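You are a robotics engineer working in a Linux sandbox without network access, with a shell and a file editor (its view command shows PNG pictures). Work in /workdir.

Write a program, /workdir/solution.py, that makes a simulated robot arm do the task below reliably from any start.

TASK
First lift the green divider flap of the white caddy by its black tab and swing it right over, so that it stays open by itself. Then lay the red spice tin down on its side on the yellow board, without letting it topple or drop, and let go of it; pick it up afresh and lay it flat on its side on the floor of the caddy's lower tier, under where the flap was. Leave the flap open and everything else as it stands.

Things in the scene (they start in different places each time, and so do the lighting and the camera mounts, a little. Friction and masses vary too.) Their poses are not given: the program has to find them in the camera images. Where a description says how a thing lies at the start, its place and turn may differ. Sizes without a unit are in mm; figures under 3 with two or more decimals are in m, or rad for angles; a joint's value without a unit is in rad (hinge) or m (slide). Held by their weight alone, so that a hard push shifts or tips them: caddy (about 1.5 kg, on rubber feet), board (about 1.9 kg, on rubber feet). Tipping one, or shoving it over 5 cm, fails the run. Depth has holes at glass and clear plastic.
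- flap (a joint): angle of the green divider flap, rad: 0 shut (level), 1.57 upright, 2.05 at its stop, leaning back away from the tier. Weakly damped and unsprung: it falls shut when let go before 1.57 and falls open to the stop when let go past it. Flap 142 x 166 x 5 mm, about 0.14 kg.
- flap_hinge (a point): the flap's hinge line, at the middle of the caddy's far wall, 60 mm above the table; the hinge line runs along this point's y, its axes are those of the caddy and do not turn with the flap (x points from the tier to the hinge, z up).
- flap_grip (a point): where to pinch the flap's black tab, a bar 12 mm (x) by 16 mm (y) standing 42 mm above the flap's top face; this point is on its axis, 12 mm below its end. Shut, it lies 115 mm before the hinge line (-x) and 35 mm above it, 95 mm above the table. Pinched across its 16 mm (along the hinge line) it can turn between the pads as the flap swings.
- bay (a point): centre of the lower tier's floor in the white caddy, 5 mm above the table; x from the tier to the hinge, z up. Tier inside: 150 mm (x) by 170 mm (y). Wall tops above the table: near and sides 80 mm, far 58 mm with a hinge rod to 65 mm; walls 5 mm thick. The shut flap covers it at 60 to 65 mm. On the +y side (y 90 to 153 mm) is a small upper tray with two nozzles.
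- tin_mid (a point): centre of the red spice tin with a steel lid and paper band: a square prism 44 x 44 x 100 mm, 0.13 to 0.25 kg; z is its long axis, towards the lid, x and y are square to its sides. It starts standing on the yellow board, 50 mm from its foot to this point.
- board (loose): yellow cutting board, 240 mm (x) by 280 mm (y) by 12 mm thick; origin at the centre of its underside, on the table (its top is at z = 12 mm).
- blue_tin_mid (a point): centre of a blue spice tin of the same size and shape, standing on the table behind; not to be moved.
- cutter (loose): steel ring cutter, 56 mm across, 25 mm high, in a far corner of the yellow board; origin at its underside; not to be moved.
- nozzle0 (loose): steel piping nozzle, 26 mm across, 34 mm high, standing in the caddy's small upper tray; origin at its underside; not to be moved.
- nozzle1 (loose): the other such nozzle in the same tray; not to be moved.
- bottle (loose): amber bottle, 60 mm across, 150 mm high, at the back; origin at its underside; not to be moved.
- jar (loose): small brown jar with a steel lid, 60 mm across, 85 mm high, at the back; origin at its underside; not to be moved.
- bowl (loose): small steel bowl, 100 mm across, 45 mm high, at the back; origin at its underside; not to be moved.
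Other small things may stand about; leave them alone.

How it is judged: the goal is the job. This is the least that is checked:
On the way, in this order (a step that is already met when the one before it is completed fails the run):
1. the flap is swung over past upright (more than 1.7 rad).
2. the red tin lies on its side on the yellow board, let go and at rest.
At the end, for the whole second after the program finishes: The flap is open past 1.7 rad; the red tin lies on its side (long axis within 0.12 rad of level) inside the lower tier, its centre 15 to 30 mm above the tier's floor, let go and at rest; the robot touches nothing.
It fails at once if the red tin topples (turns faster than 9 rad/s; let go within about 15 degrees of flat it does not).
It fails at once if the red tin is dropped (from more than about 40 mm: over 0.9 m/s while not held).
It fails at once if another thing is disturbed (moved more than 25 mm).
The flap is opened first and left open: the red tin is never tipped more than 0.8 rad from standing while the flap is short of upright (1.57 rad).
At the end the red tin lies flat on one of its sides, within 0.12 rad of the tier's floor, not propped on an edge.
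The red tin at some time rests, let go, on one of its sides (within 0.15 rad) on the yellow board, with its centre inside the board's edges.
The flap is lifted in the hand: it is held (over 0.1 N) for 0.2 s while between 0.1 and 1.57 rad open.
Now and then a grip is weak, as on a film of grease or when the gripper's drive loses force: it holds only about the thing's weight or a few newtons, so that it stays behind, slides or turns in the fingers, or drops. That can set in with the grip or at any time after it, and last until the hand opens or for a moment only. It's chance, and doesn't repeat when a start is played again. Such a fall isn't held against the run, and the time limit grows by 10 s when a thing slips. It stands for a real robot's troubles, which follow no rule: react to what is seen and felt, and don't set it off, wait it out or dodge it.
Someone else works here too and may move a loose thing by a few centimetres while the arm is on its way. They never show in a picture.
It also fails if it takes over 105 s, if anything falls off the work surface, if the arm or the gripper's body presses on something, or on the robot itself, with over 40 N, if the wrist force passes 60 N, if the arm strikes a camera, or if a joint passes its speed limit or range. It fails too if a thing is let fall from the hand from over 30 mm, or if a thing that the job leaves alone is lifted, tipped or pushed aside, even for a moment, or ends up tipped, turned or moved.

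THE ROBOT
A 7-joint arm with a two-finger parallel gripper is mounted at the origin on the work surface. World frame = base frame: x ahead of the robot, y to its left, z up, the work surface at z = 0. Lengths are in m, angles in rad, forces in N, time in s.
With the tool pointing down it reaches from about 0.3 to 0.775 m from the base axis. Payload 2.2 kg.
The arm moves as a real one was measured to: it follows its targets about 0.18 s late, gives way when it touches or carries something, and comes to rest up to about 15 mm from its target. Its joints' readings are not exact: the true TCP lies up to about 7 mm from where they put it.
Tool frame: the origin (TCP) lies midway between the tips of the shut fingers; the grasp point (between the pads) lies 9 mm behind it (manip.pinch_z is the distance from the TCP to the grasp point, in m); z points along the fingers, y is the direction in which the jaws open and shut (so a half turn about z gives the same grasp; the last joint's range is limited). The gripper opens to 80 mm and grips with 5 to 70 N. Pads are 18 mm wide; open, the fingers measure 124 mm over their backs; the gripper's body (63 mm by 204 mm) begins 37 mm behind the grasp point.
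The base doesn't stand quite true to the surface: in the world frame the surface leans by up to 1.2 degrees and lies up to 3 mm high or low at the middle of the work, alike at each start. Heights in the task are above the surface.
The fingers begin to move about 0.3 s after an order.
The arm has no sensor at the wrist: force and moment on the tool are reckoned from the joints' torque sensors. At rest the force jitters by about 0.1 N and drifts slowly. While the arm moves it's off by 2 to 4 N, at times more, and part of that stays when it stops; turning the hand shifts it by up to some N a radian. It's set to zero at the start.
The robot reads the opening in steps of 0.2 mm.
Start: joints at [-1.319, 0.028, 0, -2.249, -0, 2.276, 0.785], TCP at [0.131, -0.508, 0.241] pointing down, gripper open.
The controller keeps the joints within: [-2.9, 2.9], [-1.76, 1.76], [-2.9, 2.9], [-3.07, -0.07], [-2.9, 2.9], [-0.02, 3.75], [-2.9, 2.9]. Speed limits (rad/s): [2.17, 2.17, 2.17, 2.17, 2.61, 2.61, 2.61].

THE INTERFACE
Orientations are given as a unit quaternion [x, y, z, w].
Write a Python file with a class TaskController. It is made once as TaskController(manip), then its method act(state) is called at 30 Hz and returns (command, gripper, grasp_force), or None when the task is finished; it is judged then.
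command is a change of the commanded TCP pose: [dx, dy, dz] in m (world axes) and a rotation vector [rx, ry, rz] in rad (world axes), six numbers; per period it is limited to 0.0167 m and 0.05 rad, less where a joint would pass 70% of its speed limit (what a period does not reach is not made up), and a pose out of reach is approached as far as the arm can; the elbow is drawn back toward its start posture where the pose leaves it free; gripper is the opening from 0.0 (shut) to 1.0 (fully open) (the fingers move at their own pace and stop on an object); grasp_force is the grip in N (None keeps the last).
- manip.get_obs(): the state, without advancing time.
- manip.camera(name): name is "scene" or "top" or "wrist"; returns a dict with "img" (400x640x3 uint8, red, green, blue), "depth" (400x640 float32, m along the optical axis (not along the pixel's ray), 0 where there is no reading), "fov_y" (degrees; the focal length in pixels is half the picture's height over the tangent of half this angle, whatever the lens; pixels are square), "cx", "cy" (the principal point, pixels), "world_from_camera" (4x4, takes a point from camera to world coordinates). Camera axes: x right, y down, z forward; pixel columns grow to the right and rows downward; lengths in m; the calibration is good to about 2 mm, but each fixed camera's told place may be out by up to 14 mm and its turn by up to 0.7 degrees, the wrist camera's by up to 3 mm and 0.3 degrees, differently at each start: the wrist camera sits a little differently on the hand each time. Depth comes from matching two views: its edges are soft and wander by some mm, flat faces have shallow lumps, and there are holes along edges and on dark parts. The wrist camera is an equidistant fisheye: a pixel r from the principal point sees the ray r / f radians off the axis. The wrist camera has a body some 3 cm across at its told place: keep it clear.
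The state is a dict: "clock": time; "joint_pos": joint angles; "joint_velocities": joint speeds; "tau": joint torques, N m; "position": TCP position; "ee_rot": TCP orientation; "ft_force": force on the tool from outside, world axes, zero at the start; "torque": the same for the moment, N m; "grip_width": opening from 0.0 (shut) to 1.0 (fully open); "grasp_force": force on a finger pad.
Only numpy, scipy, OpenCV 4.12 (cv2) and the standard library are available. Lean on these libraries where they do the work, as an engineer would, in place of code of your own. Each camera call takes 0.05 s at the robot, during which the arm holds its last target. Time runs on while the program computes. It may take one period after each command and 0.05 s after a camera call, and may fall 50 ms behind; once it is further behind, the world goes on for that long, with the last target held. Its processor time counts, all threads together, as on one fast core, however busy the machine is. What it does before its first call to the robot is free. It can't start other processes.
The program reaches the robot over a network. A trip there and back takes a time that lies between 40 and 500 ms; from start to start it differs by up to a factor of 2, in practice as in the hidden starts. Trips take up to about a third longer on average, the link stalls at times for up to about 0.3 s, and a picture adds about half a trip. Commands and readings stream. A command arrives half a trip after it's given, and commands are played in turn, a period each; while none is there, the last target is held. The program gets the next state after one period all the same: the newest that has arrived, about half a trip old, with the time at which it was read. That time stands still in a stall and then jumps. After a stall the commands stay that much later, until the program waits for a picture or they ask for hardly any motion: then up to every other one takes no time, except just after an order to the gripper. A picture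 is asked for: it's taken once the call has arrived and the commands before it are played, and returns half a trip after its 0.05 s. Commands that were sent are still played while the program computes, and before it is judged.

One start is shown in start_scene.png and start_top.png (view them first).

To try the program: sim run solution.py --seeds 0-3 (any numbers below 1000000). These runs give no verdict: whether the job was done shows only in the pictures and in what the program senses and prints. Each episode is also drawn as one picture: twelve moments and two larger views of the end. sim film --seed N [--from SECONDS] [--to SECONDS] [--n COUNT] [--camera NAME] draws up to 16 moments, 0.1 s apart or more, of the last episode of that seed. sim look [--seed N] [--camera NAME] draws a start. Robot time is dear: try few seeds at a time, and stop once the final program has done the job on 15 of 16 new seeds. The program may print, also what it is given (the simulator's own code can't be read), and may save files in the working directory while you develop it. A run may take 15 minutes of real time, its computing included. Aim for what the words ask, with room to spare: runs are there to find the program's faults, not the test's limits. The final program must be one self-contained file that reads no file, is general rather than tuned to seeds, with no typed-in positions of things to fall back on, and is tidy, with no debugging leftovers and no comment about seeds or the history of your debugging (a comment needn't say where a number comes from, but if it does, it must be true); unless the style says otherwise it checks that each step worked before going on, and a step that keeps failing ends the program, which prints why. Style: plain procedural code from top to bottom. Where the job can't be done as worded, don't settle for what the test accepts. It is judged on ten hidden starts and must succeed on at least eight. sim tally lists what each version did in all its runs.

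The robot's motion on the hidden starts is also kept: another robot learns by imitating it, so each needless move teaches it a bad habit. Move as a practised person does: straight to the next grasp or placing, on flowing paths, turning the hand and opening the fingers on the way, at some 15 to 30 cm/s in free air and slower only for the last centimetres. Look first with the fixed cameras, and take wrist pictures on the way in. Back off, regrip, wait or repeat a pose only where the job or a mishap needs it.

View /workdir/start_scene.png

View /workdir/start_top.png

```bash
cd /workdir; ls -la; sim --help; sim run --help; sim look --help; sim film --help; nproc; python3 -V
```

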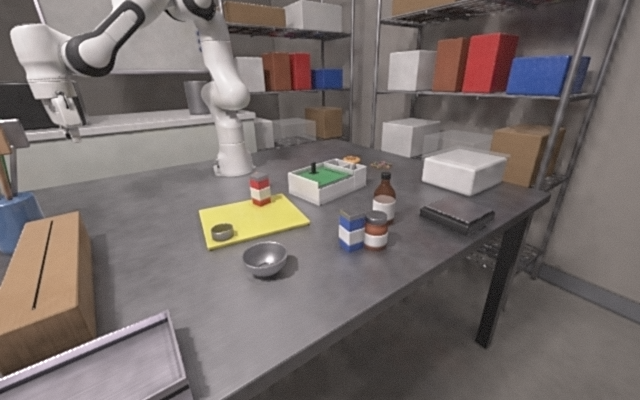

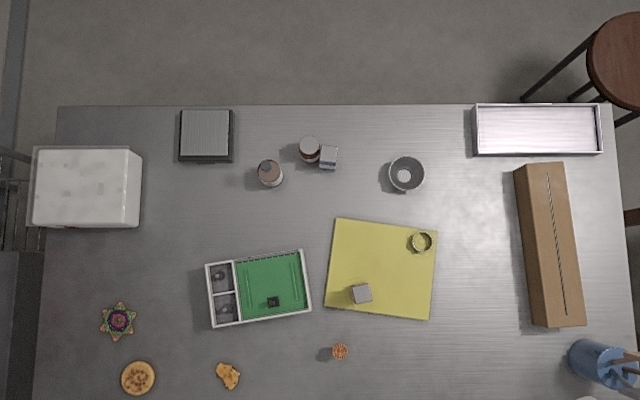

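```text
total 680
drwxr-xr-x  3 agent agent   4096 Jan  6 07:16 .
drwxr-xr-x 23 root  root    4096 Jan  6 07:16 ..
drwxr-xr-x  2 agent agent   4096 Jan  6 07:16 pics
-rw-r--r--  1 agent agent 349056 Jan  1  1970 start_scene.png
-rw-r--r--  1 agent agent 327885 Jan  1  1970 start_top.png
usage: sim [-h] {run,look,film,tally} ...

positional arguments:
  {run,look,film,tally}

options:
  -h, --help            show this help message and exit
usage: sim run [-h] [--seeds SEEDS] [--film] program

positional arguments:
  program

options:
  -h, --help     show this help message and exit
  --seeds SEEDS
  --film
usage: sim look [-h] [--seed SEED] [--camera CAMERA]

options:
  -h, --help       show this help message and exit
  --seed SEED
  --camera CAMERA
usage: sim film [-h] [--seed SEED] [--from START] [--to STOP] [--n N]
                [--camera CAMERA]

options:
  -h, --help       show this help message and exit
  --seed SEED
  --from START
  --to STOP
  --n N
  --camera CAMERA
4
Python 3.13.15
```

```bash
cd /workdir; mkdir -p data; cat > probe.py <<'E'
import numpy as np, pickle, time, os
class TaskController:
    def __init__(s, m):
        s.m=m; s.n=0
        print([a for a in dir(m) if not a.startswith('__')], m.pinch_z)
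    def act(s, st):
        s.n+=1
        if s.n==1:
            print(st)
            d={'st':st}
            for c in ('scene','top','wrist'):
                d[c]=s.m.camera(c); print(c, s.m.get_obs()['clock'])
            k=len(os.listdir('/workdir/data'))
            pickle.dump(d,open('/workdir/data/start_%d_%d.pkl'%(k,os.getpid()),'wb'))
            for c in ('scene','top','wrist'): print(c,{k:v for k,v in d[c].items() if k not in('img','depth')})
        return None
E
time sim run probe.py --seeds 0-5; ls data pics; python3 -c "import cv2,scipy,matplotlib"
```

```text
seed 0: ran (2.02 s)
  peaks (forces smoothed over 0.04 s; joint_speed as a share of its limit): {'wrist_N': 0.12, 'joint_speed': 0.0}
  printed:
    ['MotionError', 'camera', 'get_obs', 'pinch_z'] 0.0088
    {'clock': 0.0, 'joint_pos': array([-1.31910487e+00,  2.64336901e-02,  1.09411396e-04, -2.24804545e+00,
            1.33014140e-07,  2.27614542e+00,  7.85409330e-01]), 'joint_velocities': array([-0.0018692 , -0.00115631, -0.0016703 , -0.00051728,  0.00050238,
            0.00292109,  0.00030182]), 'tau': array([  0.47500916, -28.74004604,   0.51884896,  20.74639144,
             0.47264612,   2.22020395,   0.22019607]), 'position': array([ 0.13089156, -0.50878776,  0.24209979]), 'ee_rot': array([ 7.90295995e-01, -6.12724690e-01,  6.59352841e-04,  5.09296374e-04]), 'ft_force': array([0., 0., 0.]), 'torque': array([-0.00156379, -0.00101152, -0.00235219]), 'grasp_force': 0.0, 'grip_width': 1.0002484472049689}
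    scene 0.1833
    top 0.4167
    wrist 0.65
    scene {'fov_y': 71.38117228850732, 'cx': 321.413186183304, 'cy': 193.65819977096476, 'world_from_camera': array([[ 0.57355516,  0.35001938, -0.74062197,  1.21244772],
           [ 0.81915931, -0.24897286,  0.51671127, -0.37712172],
           [-0.00353581, -0.9030498 , -0.42952131,  0.41854724],
           [ 0.        ,  0.        ,  0.        ,  1.        ]])}
    top {'fov_y': 48.23261302718124, 'cx': 323.26008345019005, 'cy': 200.8941973687425, 'world_from_camera': array([[-1.30007498e-02, -9.93014523e-01,  1.17273773e-01,
             5.24467896e-01],
           [-9.99915487e-01,  1.29097101e-02, -1.53590599e-03,
             1.01230821e-02],
           [ 1.12065497e-05, -1.17283829e-01, -9.93098436e-01,
             1.22157187e+00],
           [ 0.00000000e+00,  0.00000000e+00,  0.00000000e+00,
             1.00000000e+00]])}
    wrist {'fov_y': 65.70646984690485, 'cx': 321.1513757799904, 'cy': 203.51421097388643, 'world_from_camera': array([[-9.68507818e-01, -2.35247244e-01, -8.15557496e-02,
             1.37733747e-01],
           [-2.48983109e-01,  9.14902381e-01,  3.17743678e-01,
            -5.78897295e-01],
           [-1.32775094e-04,  3.28043241e-01, -9.44662699e-01,
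             3.34202336e-01],
           [ 0.00000000e+00,  0.00000000e+00,  0.00000000e+00,
             1.00000000e+00]])}
seed 1: ran (1.95 s)
  peaks (forces smoothed over 0.04 s; joint_speed as a share of its limit): {'wrist_N': 0.12, 'joint_speed': 0.0}
  printed:
    ['MotionError', 'camera', 'get_obs', 'pinch_z'] 0.0088
    {'clock': 0.0, 'joint_pos': array([-1.31909893e+00,  2.64391278e-02,  1.01136586e-04, -2.24805135e+00,
            1.80915846e-06,  2.27616112e+00,  7.85397602e-01]), 'joint_velocities': array([-0.00159665, -0.00046414,  0.00188557,  0.00109508,  0.00073634,
            0.00150637,  0.00083578]), 'tau': array([  0.47798997, -28.717866  ,   0.52951172,  20.7727943 ,
             0.49240382,   2.22872264,   0.21984879]), 'position': array([ 0.13089067, -0.50878856,  0.24209575]), 'ee_rot': array([ 7.90298538e-01, -6.12721408e-01,  6.61392768e-04,  5.10215397e-04]), 'ft_force': array([0., 0., 0.]), 'torque': array([ 0.00232116, -0.00531071,  0.00157123]), 'grasp_force': 0.0, 'grip_width': 1.0002484472049689}
    scene 0.1583
    top 0.3833
    wrist 0.5833
    scene {'fov_y': 71.38117228850732, 'cx': 321.413186183304, 'cy': 193.65819977096476, 'world_from_camera': array([[ 0.59469469,  0.31387885, -0.74014748,  1.21786759],
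           [ 0.80394724, -0.22913639,  0.54878534, -0.39613066],
           [ 0.00265739, -0.92139925, -0.38860823,  0.37237722],
           [ 0.        ,  0.        ,  0.        ,  1.        ]])}
    top {'fov_y': 48.23261302718124, 'cx': 323.26008345019005, 'cy': 200.8941973687425, 'world_from_camera': array([[-0.01988129, -0.9917142 ,  0.12691602,  0.49733851],
           [-0.99975177,  0.02099623,  0.00745306,  0.02369342],
           [-0.01005606, -0.12673634, -0.99188547,  1.23679285],
           [ 0.        ,  0.        ,  0.        ,  1.        ]])}
    wrist {'fov_y': 65.70646984690485, 'cx': 321.1513757799904, 'cy': 203.51421097388643, 'world_from_camera': array([[-9.68507768e-01, -2.35247417e-01, -8.15558497e-02,
             1.37734614e-01],
           [-2.48983305e-01,  9.14902319e-01,  3.17743703e-01,
            -5.78896791e-01],
           [-1.32749380e-04,  3.28043290e-01, -9.44662682e-01,
             3.34197886e-01],
           [ 0.00000000e+00,  0.00000000e+00,  0.00000000e+00,
             1.00000000e+00]])}
seed 2: ran (2.07 s)
  peaks (forces smoothed over 0.04 s; joint_speed as a share of its limit): {'wrist_N': 0.12, 'joint_speed': 0.0}
  printed:
    ['MotionError', 'camera', 'get_obs', 'pinch_z'] 0.0088
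    {'clock': 0.0, 'joint_pos': array([-1.31909095e+00,  2.64393309e-02,  1.04952781e-04, -2.24804600e+00,
           -4.64636060e-06,  2.27616588e+00,  7.85401556e-01]), 'joint_velocities': array([ 0.00115642,  0.00027949,  0.00099019, -0.00187604,  0.00050626,
            0.00055538,  0.00025965]), 'tau': array([  0.47460902, -28.73822476,   0.49636189,  20.7461495 ,
             0.47872258,   2.22170928,   0.19620484]), 'position': array([ 0.13089679, -0.50879028,  0.24209839]), 'ee_rot': array([ 7.90302219e-01, -6.12716652e-01,  6.63836836e-04,  5.15149908e-04]), 'ft_force': array([0., 0., 0.]), 'torque': array([ 0.00058458,  0.00304978, -0.00166102]), 'grasp_force': 0.0, 'grip_width': 1.0002484472049689}
    scene 0.1917
    top 0.4417
    wrist 0.7083
    scene {'fov_y': 71.38117228850732, 'cx': 321.413186183304, 'cy': 193.65819977096476, 'world_from_camera': array([[ 0.5557744 ,  0.3402104 , -0.7585326 ,  1.22878878],
           [ 0.83093913, -0.25542355,  0.4942661 , -0.36448605],
           [-0.02559262, -0.90499486, -0.424652  ,  0.39610395],
           [ 0.        ,  0.        ,  0.        ,  1.        ]])}
    top {'fov_y': 48.23261302718124, 'cx': 323.26008345019005, 'cy': 200.8941973687425, 'world_from_camera': array([[ 0.01361635, -0.99198344,  0.12563218,  0.51603606],
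           [-0.99963965, -0.01641172, -0.02124227,  0.03680208],
           [ 0.02313382, -0.12529767, -0.99184944,  1.25072349],
           [ 0.        ,  0.        ,  0.        ,  1.        ]])}
    wrist {'fov_y': 65.70646984690485, 'cx': 321.1513757799904, 'cy': 203.51421097388643, 'world_from_camera': array([[-9.68507785e-01, -2.35247358e-01, -8.15558107e-02,
             1.37732441e-01],
           [-2.48983237e-01,  9.14902385e-01,  3.17743566e-01,
            -5.78901716e-01],
           [-1.32728679e-04,  3.28043147e-01, -9.44662732e-01,
             3.34194547e-01],
           [ 0.00000000e+00,  0.00000000e+00,  0.00000000e+00,
             1.00000000e+00]])}
seed 3: ran (2.17 s)
  peaks (forces smoothed over 0.04 s; joint_speed as a share of its limit): {'wrist_N': 0.12, 'joint_speed': 0.0}
  printed:
    ['MotionError', 'camera', 'get_obs', 'pinch_z'] 0.0088
    {'clock': 0.0, 'joint_pos': array([-1.31909670e+00,  2.64382633e-02,  9.90264243e-05, -2.24804667e+00,
            9.79503651e-06,  2.27615799e+00,  7.85403427e-01]), 'joint_velocities': array([ 1.83546750e-04,  6.47327349e-04, -4.94553371e-04, -1.44209082e-03,
           -3.96708540e-04, -1.04237807e-03,  1.66027356e-05]), 'tau': array([  0.49712755, -28.72875312,   0.50794184,  20.72589352,
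             0.47814594,   2.23458313,   0.22447786]), 'position': array([ 0.13089189, -0.50878957,  0.24209796]), 'ee_rot': array([ 7.90295205e-01, -6.12725705e-01,  6.64196176e-04,  5.08571532e-04]), 'ft_force': array([0., 0., 0.]), 'torque': array([-0.00154483, -0.0021476 , -0.00328405]), 'grasp_force': 0.0, 'grip_width': 1.0002484472049689}
    scene 0.2083
    top 0.5
    wrist 0.775
    scene {'fov_y': 71.38117228850732, 'cx': 321.413186183304, 'cy': 193.65819977096476, 'world_from_camera': array([[ 0.56481935,  0.34713467, -0.74864987,  1.23064876],
           [ 0.8250635 , -0.25491257,  0.50427156, -0.37812274],
           [-0.01579012, -0.90250601, -0.4303877 ,  0.39790447],
           [ 0.        ,  0.        ,  0.        ,  1.        ]])}
    top {'fov_y': 48.23261302718124, 'cx': 323.26008345019005, 'cy': 200.8941973687425, 'world_from_camera': array([[ 0.02352077, -0.99548945,  0.09191039,  0.52811863],
           [-0.99971065, -0.02295745,  0.00718158,  0.02050319],
           [-0.00503916, -0.09205271, -0.99574138,  1.24970325],
           [ 0.        ,  0.        ,  0.        ,  1.        ]])}
    wrist {'fov_y': 65.70646984690485, 'cx': 321.1513757799904, 'cy': 203.51421097388643, 'world_from_camera': array([[-9.68507725e-01, -2.35247541e-01, -8.15560023e-02,
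             1.37733253e-01],
           [-2.48983472e-01,  9.14902314e-01,  3.17743585e-01,
            -5.78899103e-01],
           [-1.32621769e-04,  3.28043213e-01, -9.44662709e-01,
             3.34199206e-01],
           [ 0.00000000e+00,  0.00000000e+00,  0.00000000e+00,
             1.00000000e+00]])}
seed 4: ran (2.1 s)
  peaks (forces smoothed over 0.04 s; joint_speed as a share of its limit): {'wrist_N': 0.12, 'joint_speed': 0.0}
  printed:
    ['MotionError', 'camera', 'get_obs', 'pinch_z'] 0.0088
    {'clock': 0.0, 'joint_pos': array([-1.31909754e+00,  2.64393777e-02,  1.03277258e-04, -2.24804192e+00,
            3.04688652e-06,  2.27615759e+00,  7.85390551e-01]), 'joint_velocities': array([-5.44285896e-04, -1.21206968e-03, -9.82393154e-04, -7.77200972e-05,
            3.18109844e-04, -2.81697914e-04,  1.17703408e-05]), 'tau': array([  0.48256872, -28.75617518,   0.49983653,  20.75021707,
             0.46805596,   2.25090886,   0.19083173]), 'position': array([ 0.13089336, -0.50879099,  0.24209941]), 'ee_rot': array([ 7.90301534e-01, -6.12717539e-01,  6.63932920e-04,  5.11554179e-04]), 'ft_force': array([0., 0., 0.]), 'torque': array([ 0.00609986, -0.00438117,  0.00655055]), 'grasp_force': 0.0, 'grip_width': 1.0002484472049689}
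    scene 0.2
    top 0.4583
    wrist 0.7167
    scene {'fov_y': 71.38117228850732, 'cx': 321.413186183304, 'cy': 193.65819977096476, 'world_from_camera': array([[ 0.55655839,  0.31908539, -0.76709013,  1.22748354],
           [ 0.83052463, -0.23781606,  0.50365897, -0.35547432],
           [-0.02171614, -0.91740288, -0.3973668 ,  0.40448544],
           [ 0.        ,  0.        ,  0.        ,  1.        ]])}
    top {'fov_y': 48.23261302718124, 'cx': 323.26008345019005, 'cy': 200.8941973687425, 'world_from_camera': array([[ 0.00633328, -0.99167013,  0.12864772,  0.50003257],
           [-0.99983767, -0.00410963,  0.0175429 ,  0.00942923],
           [-0.01686807, -0.12873794, -0.99153518,  1.23661535],
           [ 0.        ,  0.        ,  0.        ,  1.        ]])}
    wrist {'fov_y': 65.70646984690485, 'cx': 321.1513757799904, 'cy': 203.51421097388643, 'world_from_camera': array([[-9.68507705e-01, -2.35247616e-01, -8.15560224e-02,
             1.37735825e-01],
           [-2.48983550e-01,  9.14902219e-01,  3.17743798e-01,
            -5.78894601e-01],
           [-1.32685037e-04,  3.28043424e-01, -9.44662635e-01,
             3.34197487e-01],
           [ 0.00000000e+00,  0.00000000e+00,  0.00000000e+00,
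             1.00000000e+00]])}
seed 5: ran (1.97 s)
  peaks (forces smoothed over 0.04 s; joint_speed as a share of its limit): {'wrist_N': 0.12, 'joint_speed': 0.0}
  printed:
    ['MotionError', 'camera', 'get_obs', 'pinch_z'] 0.0088
    {'clock': 0.0, 'joint_pos': array([-1.31909625e+00,  2.64330861e-02,  1.01734417e-04, -2.24805572e+00,
            4.17405162e-06,  2.27615013e+00,  7.85388754e-01]), 'joint_velocities': array([-0.00091957, -0.00203653,  0.00044001, -0.00054633,  0.00042482,
           -0.00225902, -0.00106883]), 'tau': array([  0.49181996, -28.76156233,   0.5201649 ,  20.71568417,
             0.46405352,   2.2162009 ,   0.22924741]), 'position': array([ 0.13089168, -0.50878455,  0.24209605]), 'ee_rot': array([ 7.90301786e-01, -6.12717225e-01,  6.58267343e-04,  5.06645577e-04]), 'ft_force': array([0., 0., 0.]), 'torque': array([-0.00051551,  0.00137985,  0.00221192]), 'grasp_force': 0.0, 'grip_width': 1.0002484472049689}
    scene 0.175
    top 0.3917
    wrist 0.6167
    scene {'fov_y': 71.38117228850732, 'cx': 321.413186183304, 'cy': 193.65819977096476, 'world_from_camera': array([[ 0.57809354,  0.33771065, -0.74280508,  1.22227929],
           [ 0.81595273, -0.2332459 ,  0.52897778, -0.38424362],
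           [ 0.00538519, -0.91189247, -0.41039387,  0.40090125],
           [ 0.        ,  0.        ,  0.        ,  1.        ]])}
    top {'fov_y': 48.23261302718124, 'cx': 323.26008345019005, 'cy': 200.8941973687425, 'world_from_camera': array([[-0.02120264, -0.99318977,  0.11456234,  0.51126098],
           [-0.99964987,  0.01924602, -0.01815841,  0.0329406 ],
           [ 0.01582988, -0.11490724, -0.99325009,  1.22646854],
           [ 0.        ,  0.        ,  0.        ,  1.        ]])}
    wrist {'fov_y': 65.70646984690485, 'cx': 321.1513757799904, 'cy': 203.51421097388643, 'world_from_camera': array([[-9.68507793e-01, -2.35247310e-01, -8.15558582e-02,
             1.37731896e-01],
           [-2.48983207e-01,  9.14902284e-01,  3.17743882e-01,
            -5.78902268e-01],
           [-1.32752543e-04,  3.28043465e-01, -9.44662621e-01,
             3.34197117e-01],
           [ 0.00000000e+00,  0.00000000e+00,  0.00000000e+00,
             1.00000000e+00]])}
6 run
data:
start_0_885.pkl
start_1_884.pkl
start_2_883.pkl
start_3_882.pkl
start_4_1438.pkl
start_5_1441.pkl

pics:

real	0m9.923s
user	0m0.020s
sys	0m0.012s
Traceback (most recent call last):
  File "<string>", line 1, in <module>
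    import cv2,scipy,matplotlib
ModuleNotFoundError: No module named 'matplotlib'
```

```bash
cd /workdir; cat > v.py <<'E'
import pickle,glob,cv2,numpy as np
from scipy.spatial.transform import Rotation as R
D=[pickle.load(open(f,'rb')) for f in sorted(glob.glob('data/start*'))]
def cloud(c,fish=False):
    h,w=c['depth'].shape; f=h/2/np.tan(np.radians(c['fov_y'])/2)
    u,v=np.meshgrid((np.arange(w)-c['cx'])/f,(np.arange(h)-c['cy'])/f)
    if fish:
        r=np.hypot(u,v)+1e-9; k=np.tan(r)/r; u=u*k; v=v*k
    p=np.stack([u,v,np.ones_like(u)],-1)*c['depth'][...,None]
    T=c['world_from_camera']; return p@T[:3,:3].T+T[:3,3]
if __name__=='__main__':
  cv2.imwrite('pics/tops.png',np.vstack([np.hstack([d['top']['img'][...,::-1] for d in D[i:i+2]]) for i in (0,2,4)]))
  cv2.imwrite('pics/scenes.png',np.vstack([np.hstack([d['scene']['img'][...,::-1] for d in D[i:i+2]]) for i in (0,2,4)]))
  rows=[]
  for c in ('top','scene','wrist'):
    d=D[0][c]; z=cloud(d,c=='wrist')[...,2]
    zi=cv2.applyColorMap(np.clip((z+.02)/.16*255,0,255).astype(np.uint8),cv2.COLORMAP_TURBO); zi[d['depth']==0]=0
    rows.append(np.hstack([d['img'][...,::-1],zi]))
  cv2.imwrite('pics/d.png',np.vstack(rows))
  st=D[0]['st']; Rm=R.from_quat(st['ee_rot']).as_matrix(); T=D[0]['wrist']['world_from_camera']
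  print(Rm, Rm.T@(T[:3,3]-st['position']), Rm.T@T[:3,:3],sep='\n')
E
python3 v.py
```

View /workdir/pics/tops.png

View /workdir/pics/scenes.png

View /workdir/pics/d.png

```text
[[ 2.49133540e-01 -9.68469048e-01  4.26592406e-04]
 [-9.68467697e-01 -2.49133905e-01 -1.61778343e-03]
 [ 1.67305181e-03 -1.00968539e-05 -9.99998600e-01]]
[ 0.06975732  0.01084009 -0.09198478]
[[-1.55529424e-04 -9.44112557e-01 -3.29623203e-01]
 [ 9.99999980e-01 -1.06535941e-04 -1.66697917e-04]
 [ 1.22264878e-04 -3.29623222e-01  9.44112555e-01]]
```

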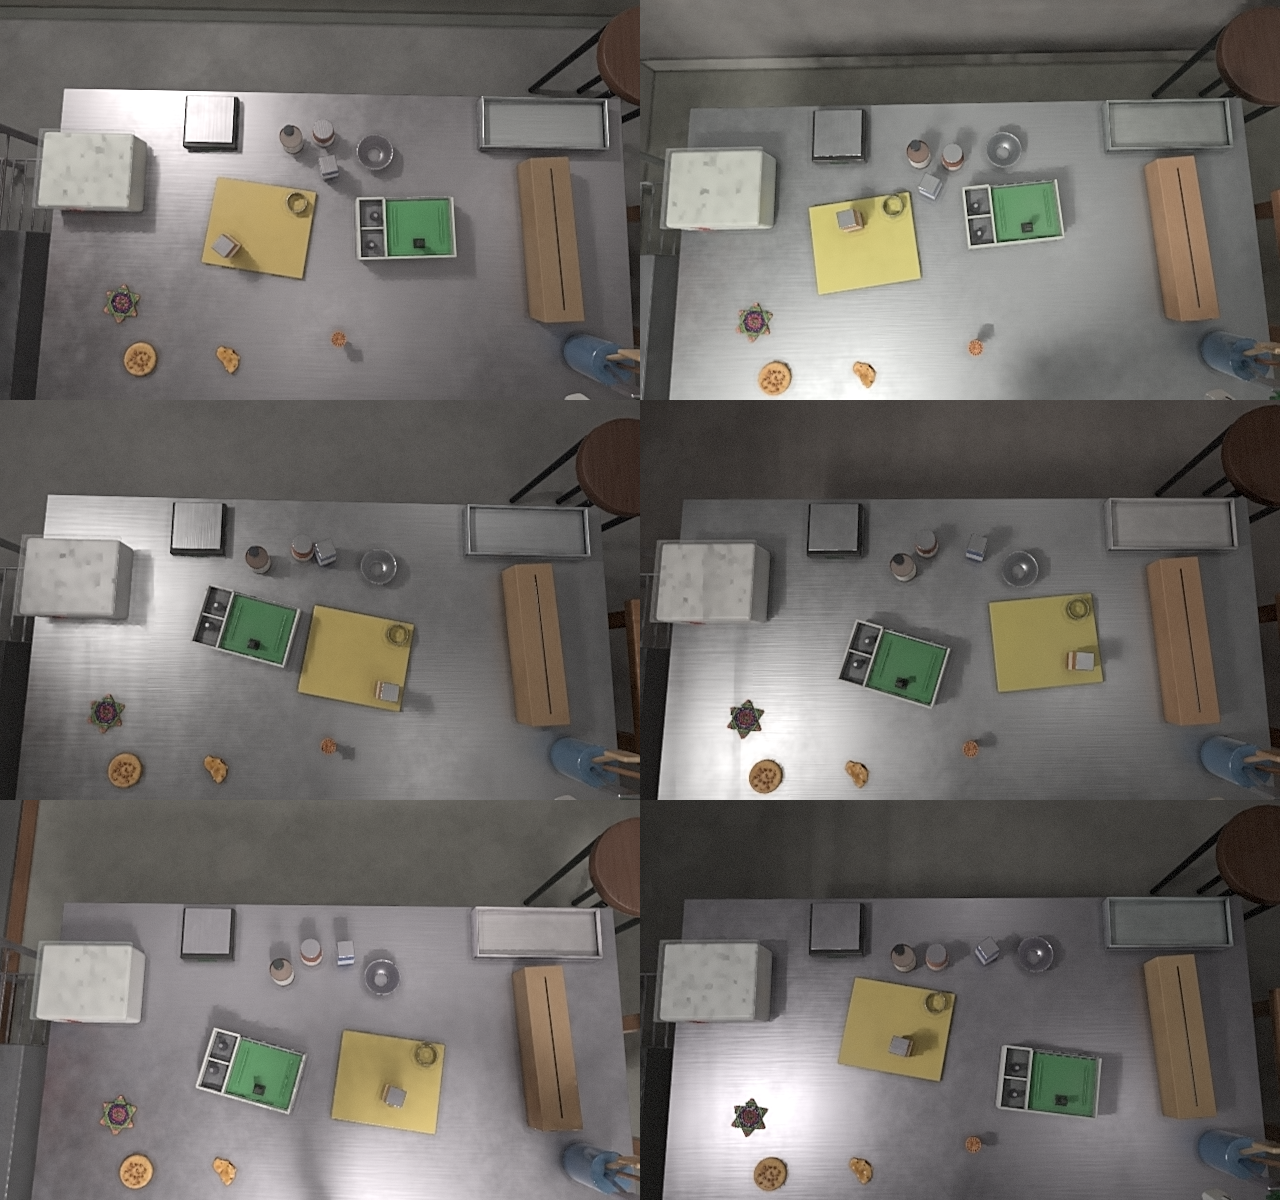

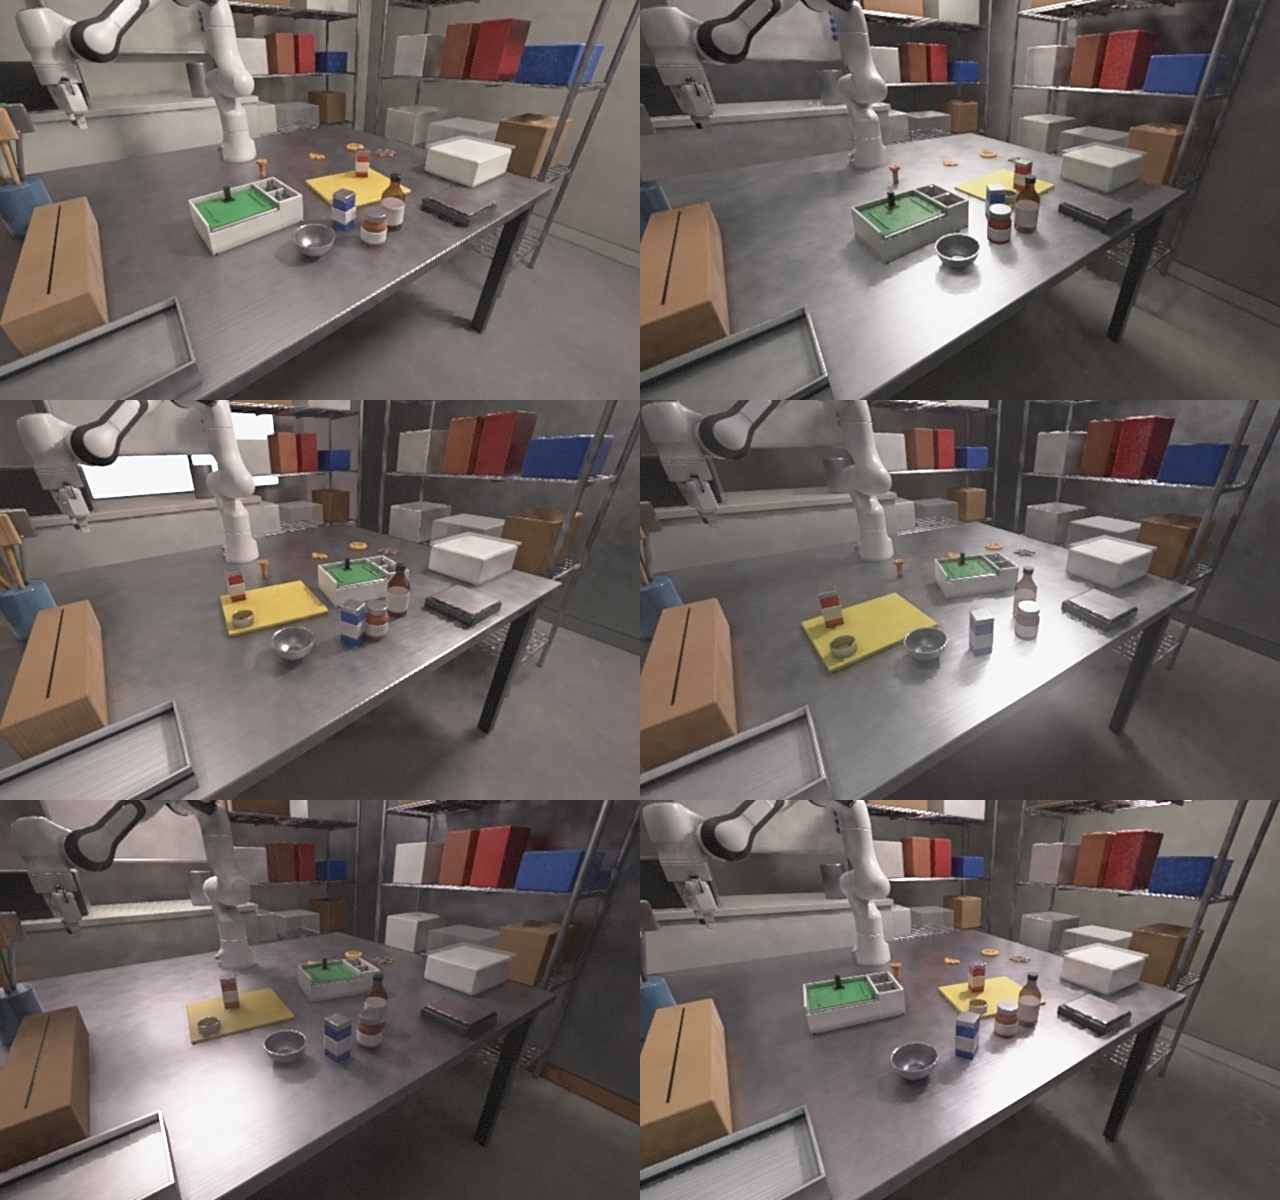

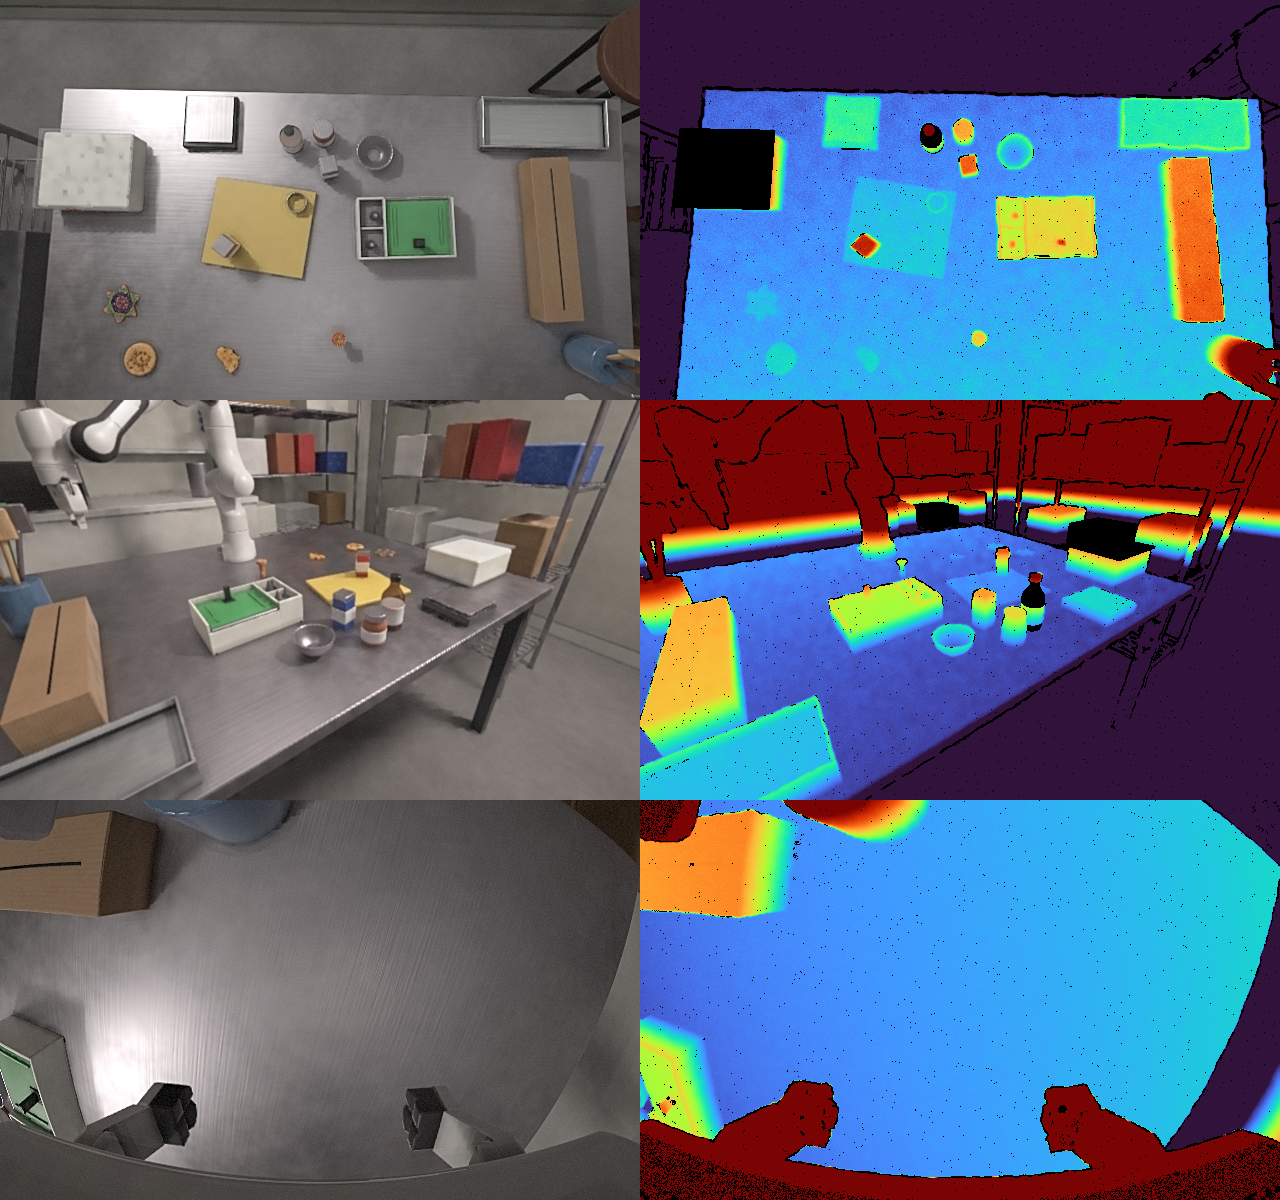

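```bash
cd /workdir; cat > t1.py <<'E'
from v import *
for d in D:
    c=d['top']; P=cloud(c); hsv=cv2.cvtColor(c['img'],cv2.COLOR_RGB2HSV); ok=c['depth']>0
    m=ok&(abs(P[...,2])<.04)&(P[...,0]>.2)&(P[...,0]<.9)&(abs(P[...,1])<.5)
    q=P[m]; k=np.ones(len(q),bool); A=np.c_[q[:,:2],np.ones(len(q))]
    for t in (.01,.006,.004,.004,.004):
        co=np.linalg.lstsq(A[k],q[k,2],rcond=None)[0]; k=abs(A@co-q[:,2])<t
    h=P[...,2]-P[...,:2]@co[:2]-co[2]
    print('plane',co.round(4),(A@co-q[:,2])[k].std().round(4))
    for n,mm in (('green',(hsv[...,0]>45)&(hsv[...,0]<85)&(hsv[...,1]>80)&(h>.04)&(h<.09)),('yellow',(hsv[...,0]>18)&(hsv[...,0]<40)&(hsv[...,1]>80)&(h<.025)&(h>0)),('tin',(h>.1)&(h<.125)&(abs(P[...,1])<.42)&(P[...,0]<.73))):
        _,l,s,_=cv2.connectedComponentsWithStats((mm&ok).astype(np.uint8)); mm=l==1+s[1:,4].argmax()
        r=cv2.minAreaRect(P[mm][:,:2].astype(np.float32)); print(' ',n,np.round(r[0],3),np.round(r[1],3),round(r[2],1),np.median(h[mm]).round(4),np.percentile(hsv[mm],[2,50,98],axis=0).T.tolist())
E
python3 t1.py
cat > probe2.py <<'E'
import numpy as np, pickle, cv2
from scipy.spatial.transform import Rotation as R, Slerp
def tool(yaw,tilt): return R.from_euler('ZY',[yaw,tilt])*R.from_euler('x',np.pi)
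class TaskController:
    def __init__(s,m): s.m=m; s.log=[]; s.pics=[]; s.g=s.run(); s.grip=1.
    def move(s,p,r,T,hold=0):
        p0,r0=s.p.copy(),s.r; n=int(T*30); w=(r*r0.inv()).as_rotvec()
        for i in range(1,n+1+int(hold*30)):
            u=min(i/n,1); u=u**3*(10-15*u+6*u*u); pn=p0+u*(np.array(p)-p0); rn=R.from_rotvec(u*w)*r0
            c=np.r_[pn-s.p,(rn*s.r.inv()).as_rotvec()]; s.p,s.r=pn,rn
            yield c,s.grip,30
    def pic(s,n='wrist'): s.pics.append((n,s.m.camera(n),s.m.get_obs()))
    def run(s):
        s.p=s.st['position'].copy(); s.r=R.from_quat(s.st['ee_rot'])
        s.pic('top'); s.pic()
        yield from s.move([.55,-.2,.25],tool(0,0),2.5); s.pic()
        yield from s.move([.55,-.2,.17],tool(0,0),.8,.7); s.pic()
        s.grip=.5
        yield from s.move([.55,-.2,.135],tool(0,0),.6,.7); s.pic()
        yield from s.move([.55,-.2,.25],tool(0,0),.8,.3)
        s.grip=0
        yield from s.move([.70,-.2,.25],tool(0,.45),1.5,.7); s.pic()
        s.grip=1
        yield from s.move([.47,.2,.22],tool(.6,-.8),2.5,.7); s.pic()
        yield from s.move([.50,.24,.16],tool(.6,-.8),1,.7); s.pic()
        yield from s.move([.55,.15,.22],tool(0,.7),2.5,.7); s.pic()
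        yield from s.move([.55,.15,.22],tool(1.5,-.8),2.5,.7); s.pic()
        yield from s.move([.55,.15,.22],tool(1.5,.8),2.5,.7); s.pic()
        yield from s.move([.55,.15,.2],tool(0,0),2.5,.7); s.pic()
        for k in range(4): yield from s.move([.55,.15,.2-.003*(k+1)],tool(0,0),.2,.5)
        for k in range(4): yield from s.move([.55+.003*(k+1),.15,.188],tool(0,0),.2,.5)
        pickle.dump((s.log,s.pics),open('/workdir/data/p2.pkl','wb'))
    def act(s,st):
        s.st=st; o=next(s.g,None); s.log.append((st,s.p.copy(),s.r.as_quat(),s.grip)); return o
E
sim run probe2.py --seeds 0
```

```text
plane [-0.0201 -0.0063  0.0228] 0.002
  green [ 0.57  -0.219] [0.138 0.162] 3.2 0.0655 [[60.0, 64.0, 64.0], [83.0, 94.0, 106.0], [61.4, 131.0, 139.0]]
  yellow [0.564 0.205] [0.285 0.24 ] 82.2 0.0122 [[20.0, 21.0, 21.0], [84.0, 111.0, 127.0], [97.0, 183.0, 192.0]]
  tin [0.515 0.278] [0.046 0.042] 55.5 0.1133 [[0.0, 11.0, 175.0], [8.0, 15.0, 98.30000000000001], [85.7, 153.0, 167.0]]
plane [-0.0202  0.0123  0.006 ] 0.002
  green [ 0.611 -0.084] [0.139 0.076] 4.0 0.0652 [[56.0, 63.0, 63.0], [81.0, 84.0, 123.0], [49.2, 146.0, 154.0]]
  yellow [0.548 0.309] [0.234 0.275] 7.8 0.0122 [[25.0, 26.0, 27.0], [85.0, 103.0, 115.0], [132.0, 211.0, 219.0]]
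  tin [0.603 0.33 ] [0.045 0.043] 9.5 0.1115 [[16.0, 27.0, 45.0], [3.0, 13.0, 90.03999999999996], [111.48, 152.0, 190.0]]
plane [-0.0133  0.0038  0.0196] 0.002
  green [0.589 0.185] [0.158 0.129] 75.6 0.066 [[62.0, 63.0, 64.0], [81.0, 86.0, 101.0], [72.0, 110.0, 116.0]]
  yellow [ 0.518 -0.083] [0.289 0.246] 79.9 0.0123 [[21.0, 22.0, 23.0], [84.0, 118.0, 125.0], [81.0, 155.0, 163.0]]
  tin [ 0.435 -0.156] [0.046 0.04 ] 82.6 0.1118 [[0.0, 14.0, 21.0], [4.0, 12.0, 81.0], [111.58, 127.0, 163.26000000000005]]
plane [-0.0215  0.0033  0.0196] 0.002
  green [0.491 0.158] [0.158 0.136] 72.5 0.0656 [[62.0, 63.0, 64.0], [81.0, 87.0, 104.65999999999985], [70.0, 106.0, 112.0]]
  yellow [ 0.557 -0.213] [0.241 0.284] 4.7 0.0123 [[24.0, 25.0, 25.0], [85.0, 110.0, 118.0], [92.0, 147.0, 153.0]]
  tin [ 0.503 -0.286] [0.046 0.041] 85.5 0.1116 [[0.0, 16.0, 23.0], [4.0, 9.0, 98.13999999999999], [108.86, 137.0, 149.0]]
plane [-0.0227  0.0025  0.0031] 0.002
  green [0.458 0.187] [0.153 0.134] 75.6 0.0648 [[62.0, 63.0, 64.0], [81.0, 86.0, 97.0], [104.0, 143.0, 155.0]]
  yellow [ 0.445 -0.145] [0.279 0.238] 82.0 0.0121 [[21.0, 22.0, 22.0], [86.0, 112.0, 118.0], [121.0, 169.0, 218.0]]
  tin [ 0.409 -0.152] [0.043 0.037] 68.0 0.1109 [[0.0, 158.0, 175.0], [7.0, 10.0, 65.0], [120.0, 138.0, 147.0]]
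plane [-0.0187  0.0023  0.004 ] 0.002
  green [ 0.425 -0.232] [0.16  0.138] 79.7 0.0656 [[62.0, 64.0, 65.0], [81.0, 89.0, 111.0], [44.0, 103.0, 108.0]]
  yellow [0.583 0.192] [0.284 0.244] 79.1 0.0124 [[21.0, 22.0, 23.0], [84.0, 113.0, 132.0], [73.56, 152.0, 160.0]]
  tin [0.531 0.174] [0.043 0.043] 74.5 0.1115 [[0.0, 150.0, 174.0], [6.0, 10.5, 81.33999999999997], [79.64, 118.0, 132.33999999999997]]
seed 0: ran (36.8 s)
  peaks (forces smoothed over 0.04 s; joint_speed as a share of its limit): {'wrist_N': 6.23, 'joint_speed': 0.77}
seed 0 drawn, picture: /workdir/pics/film_7_0.png
1 run
```

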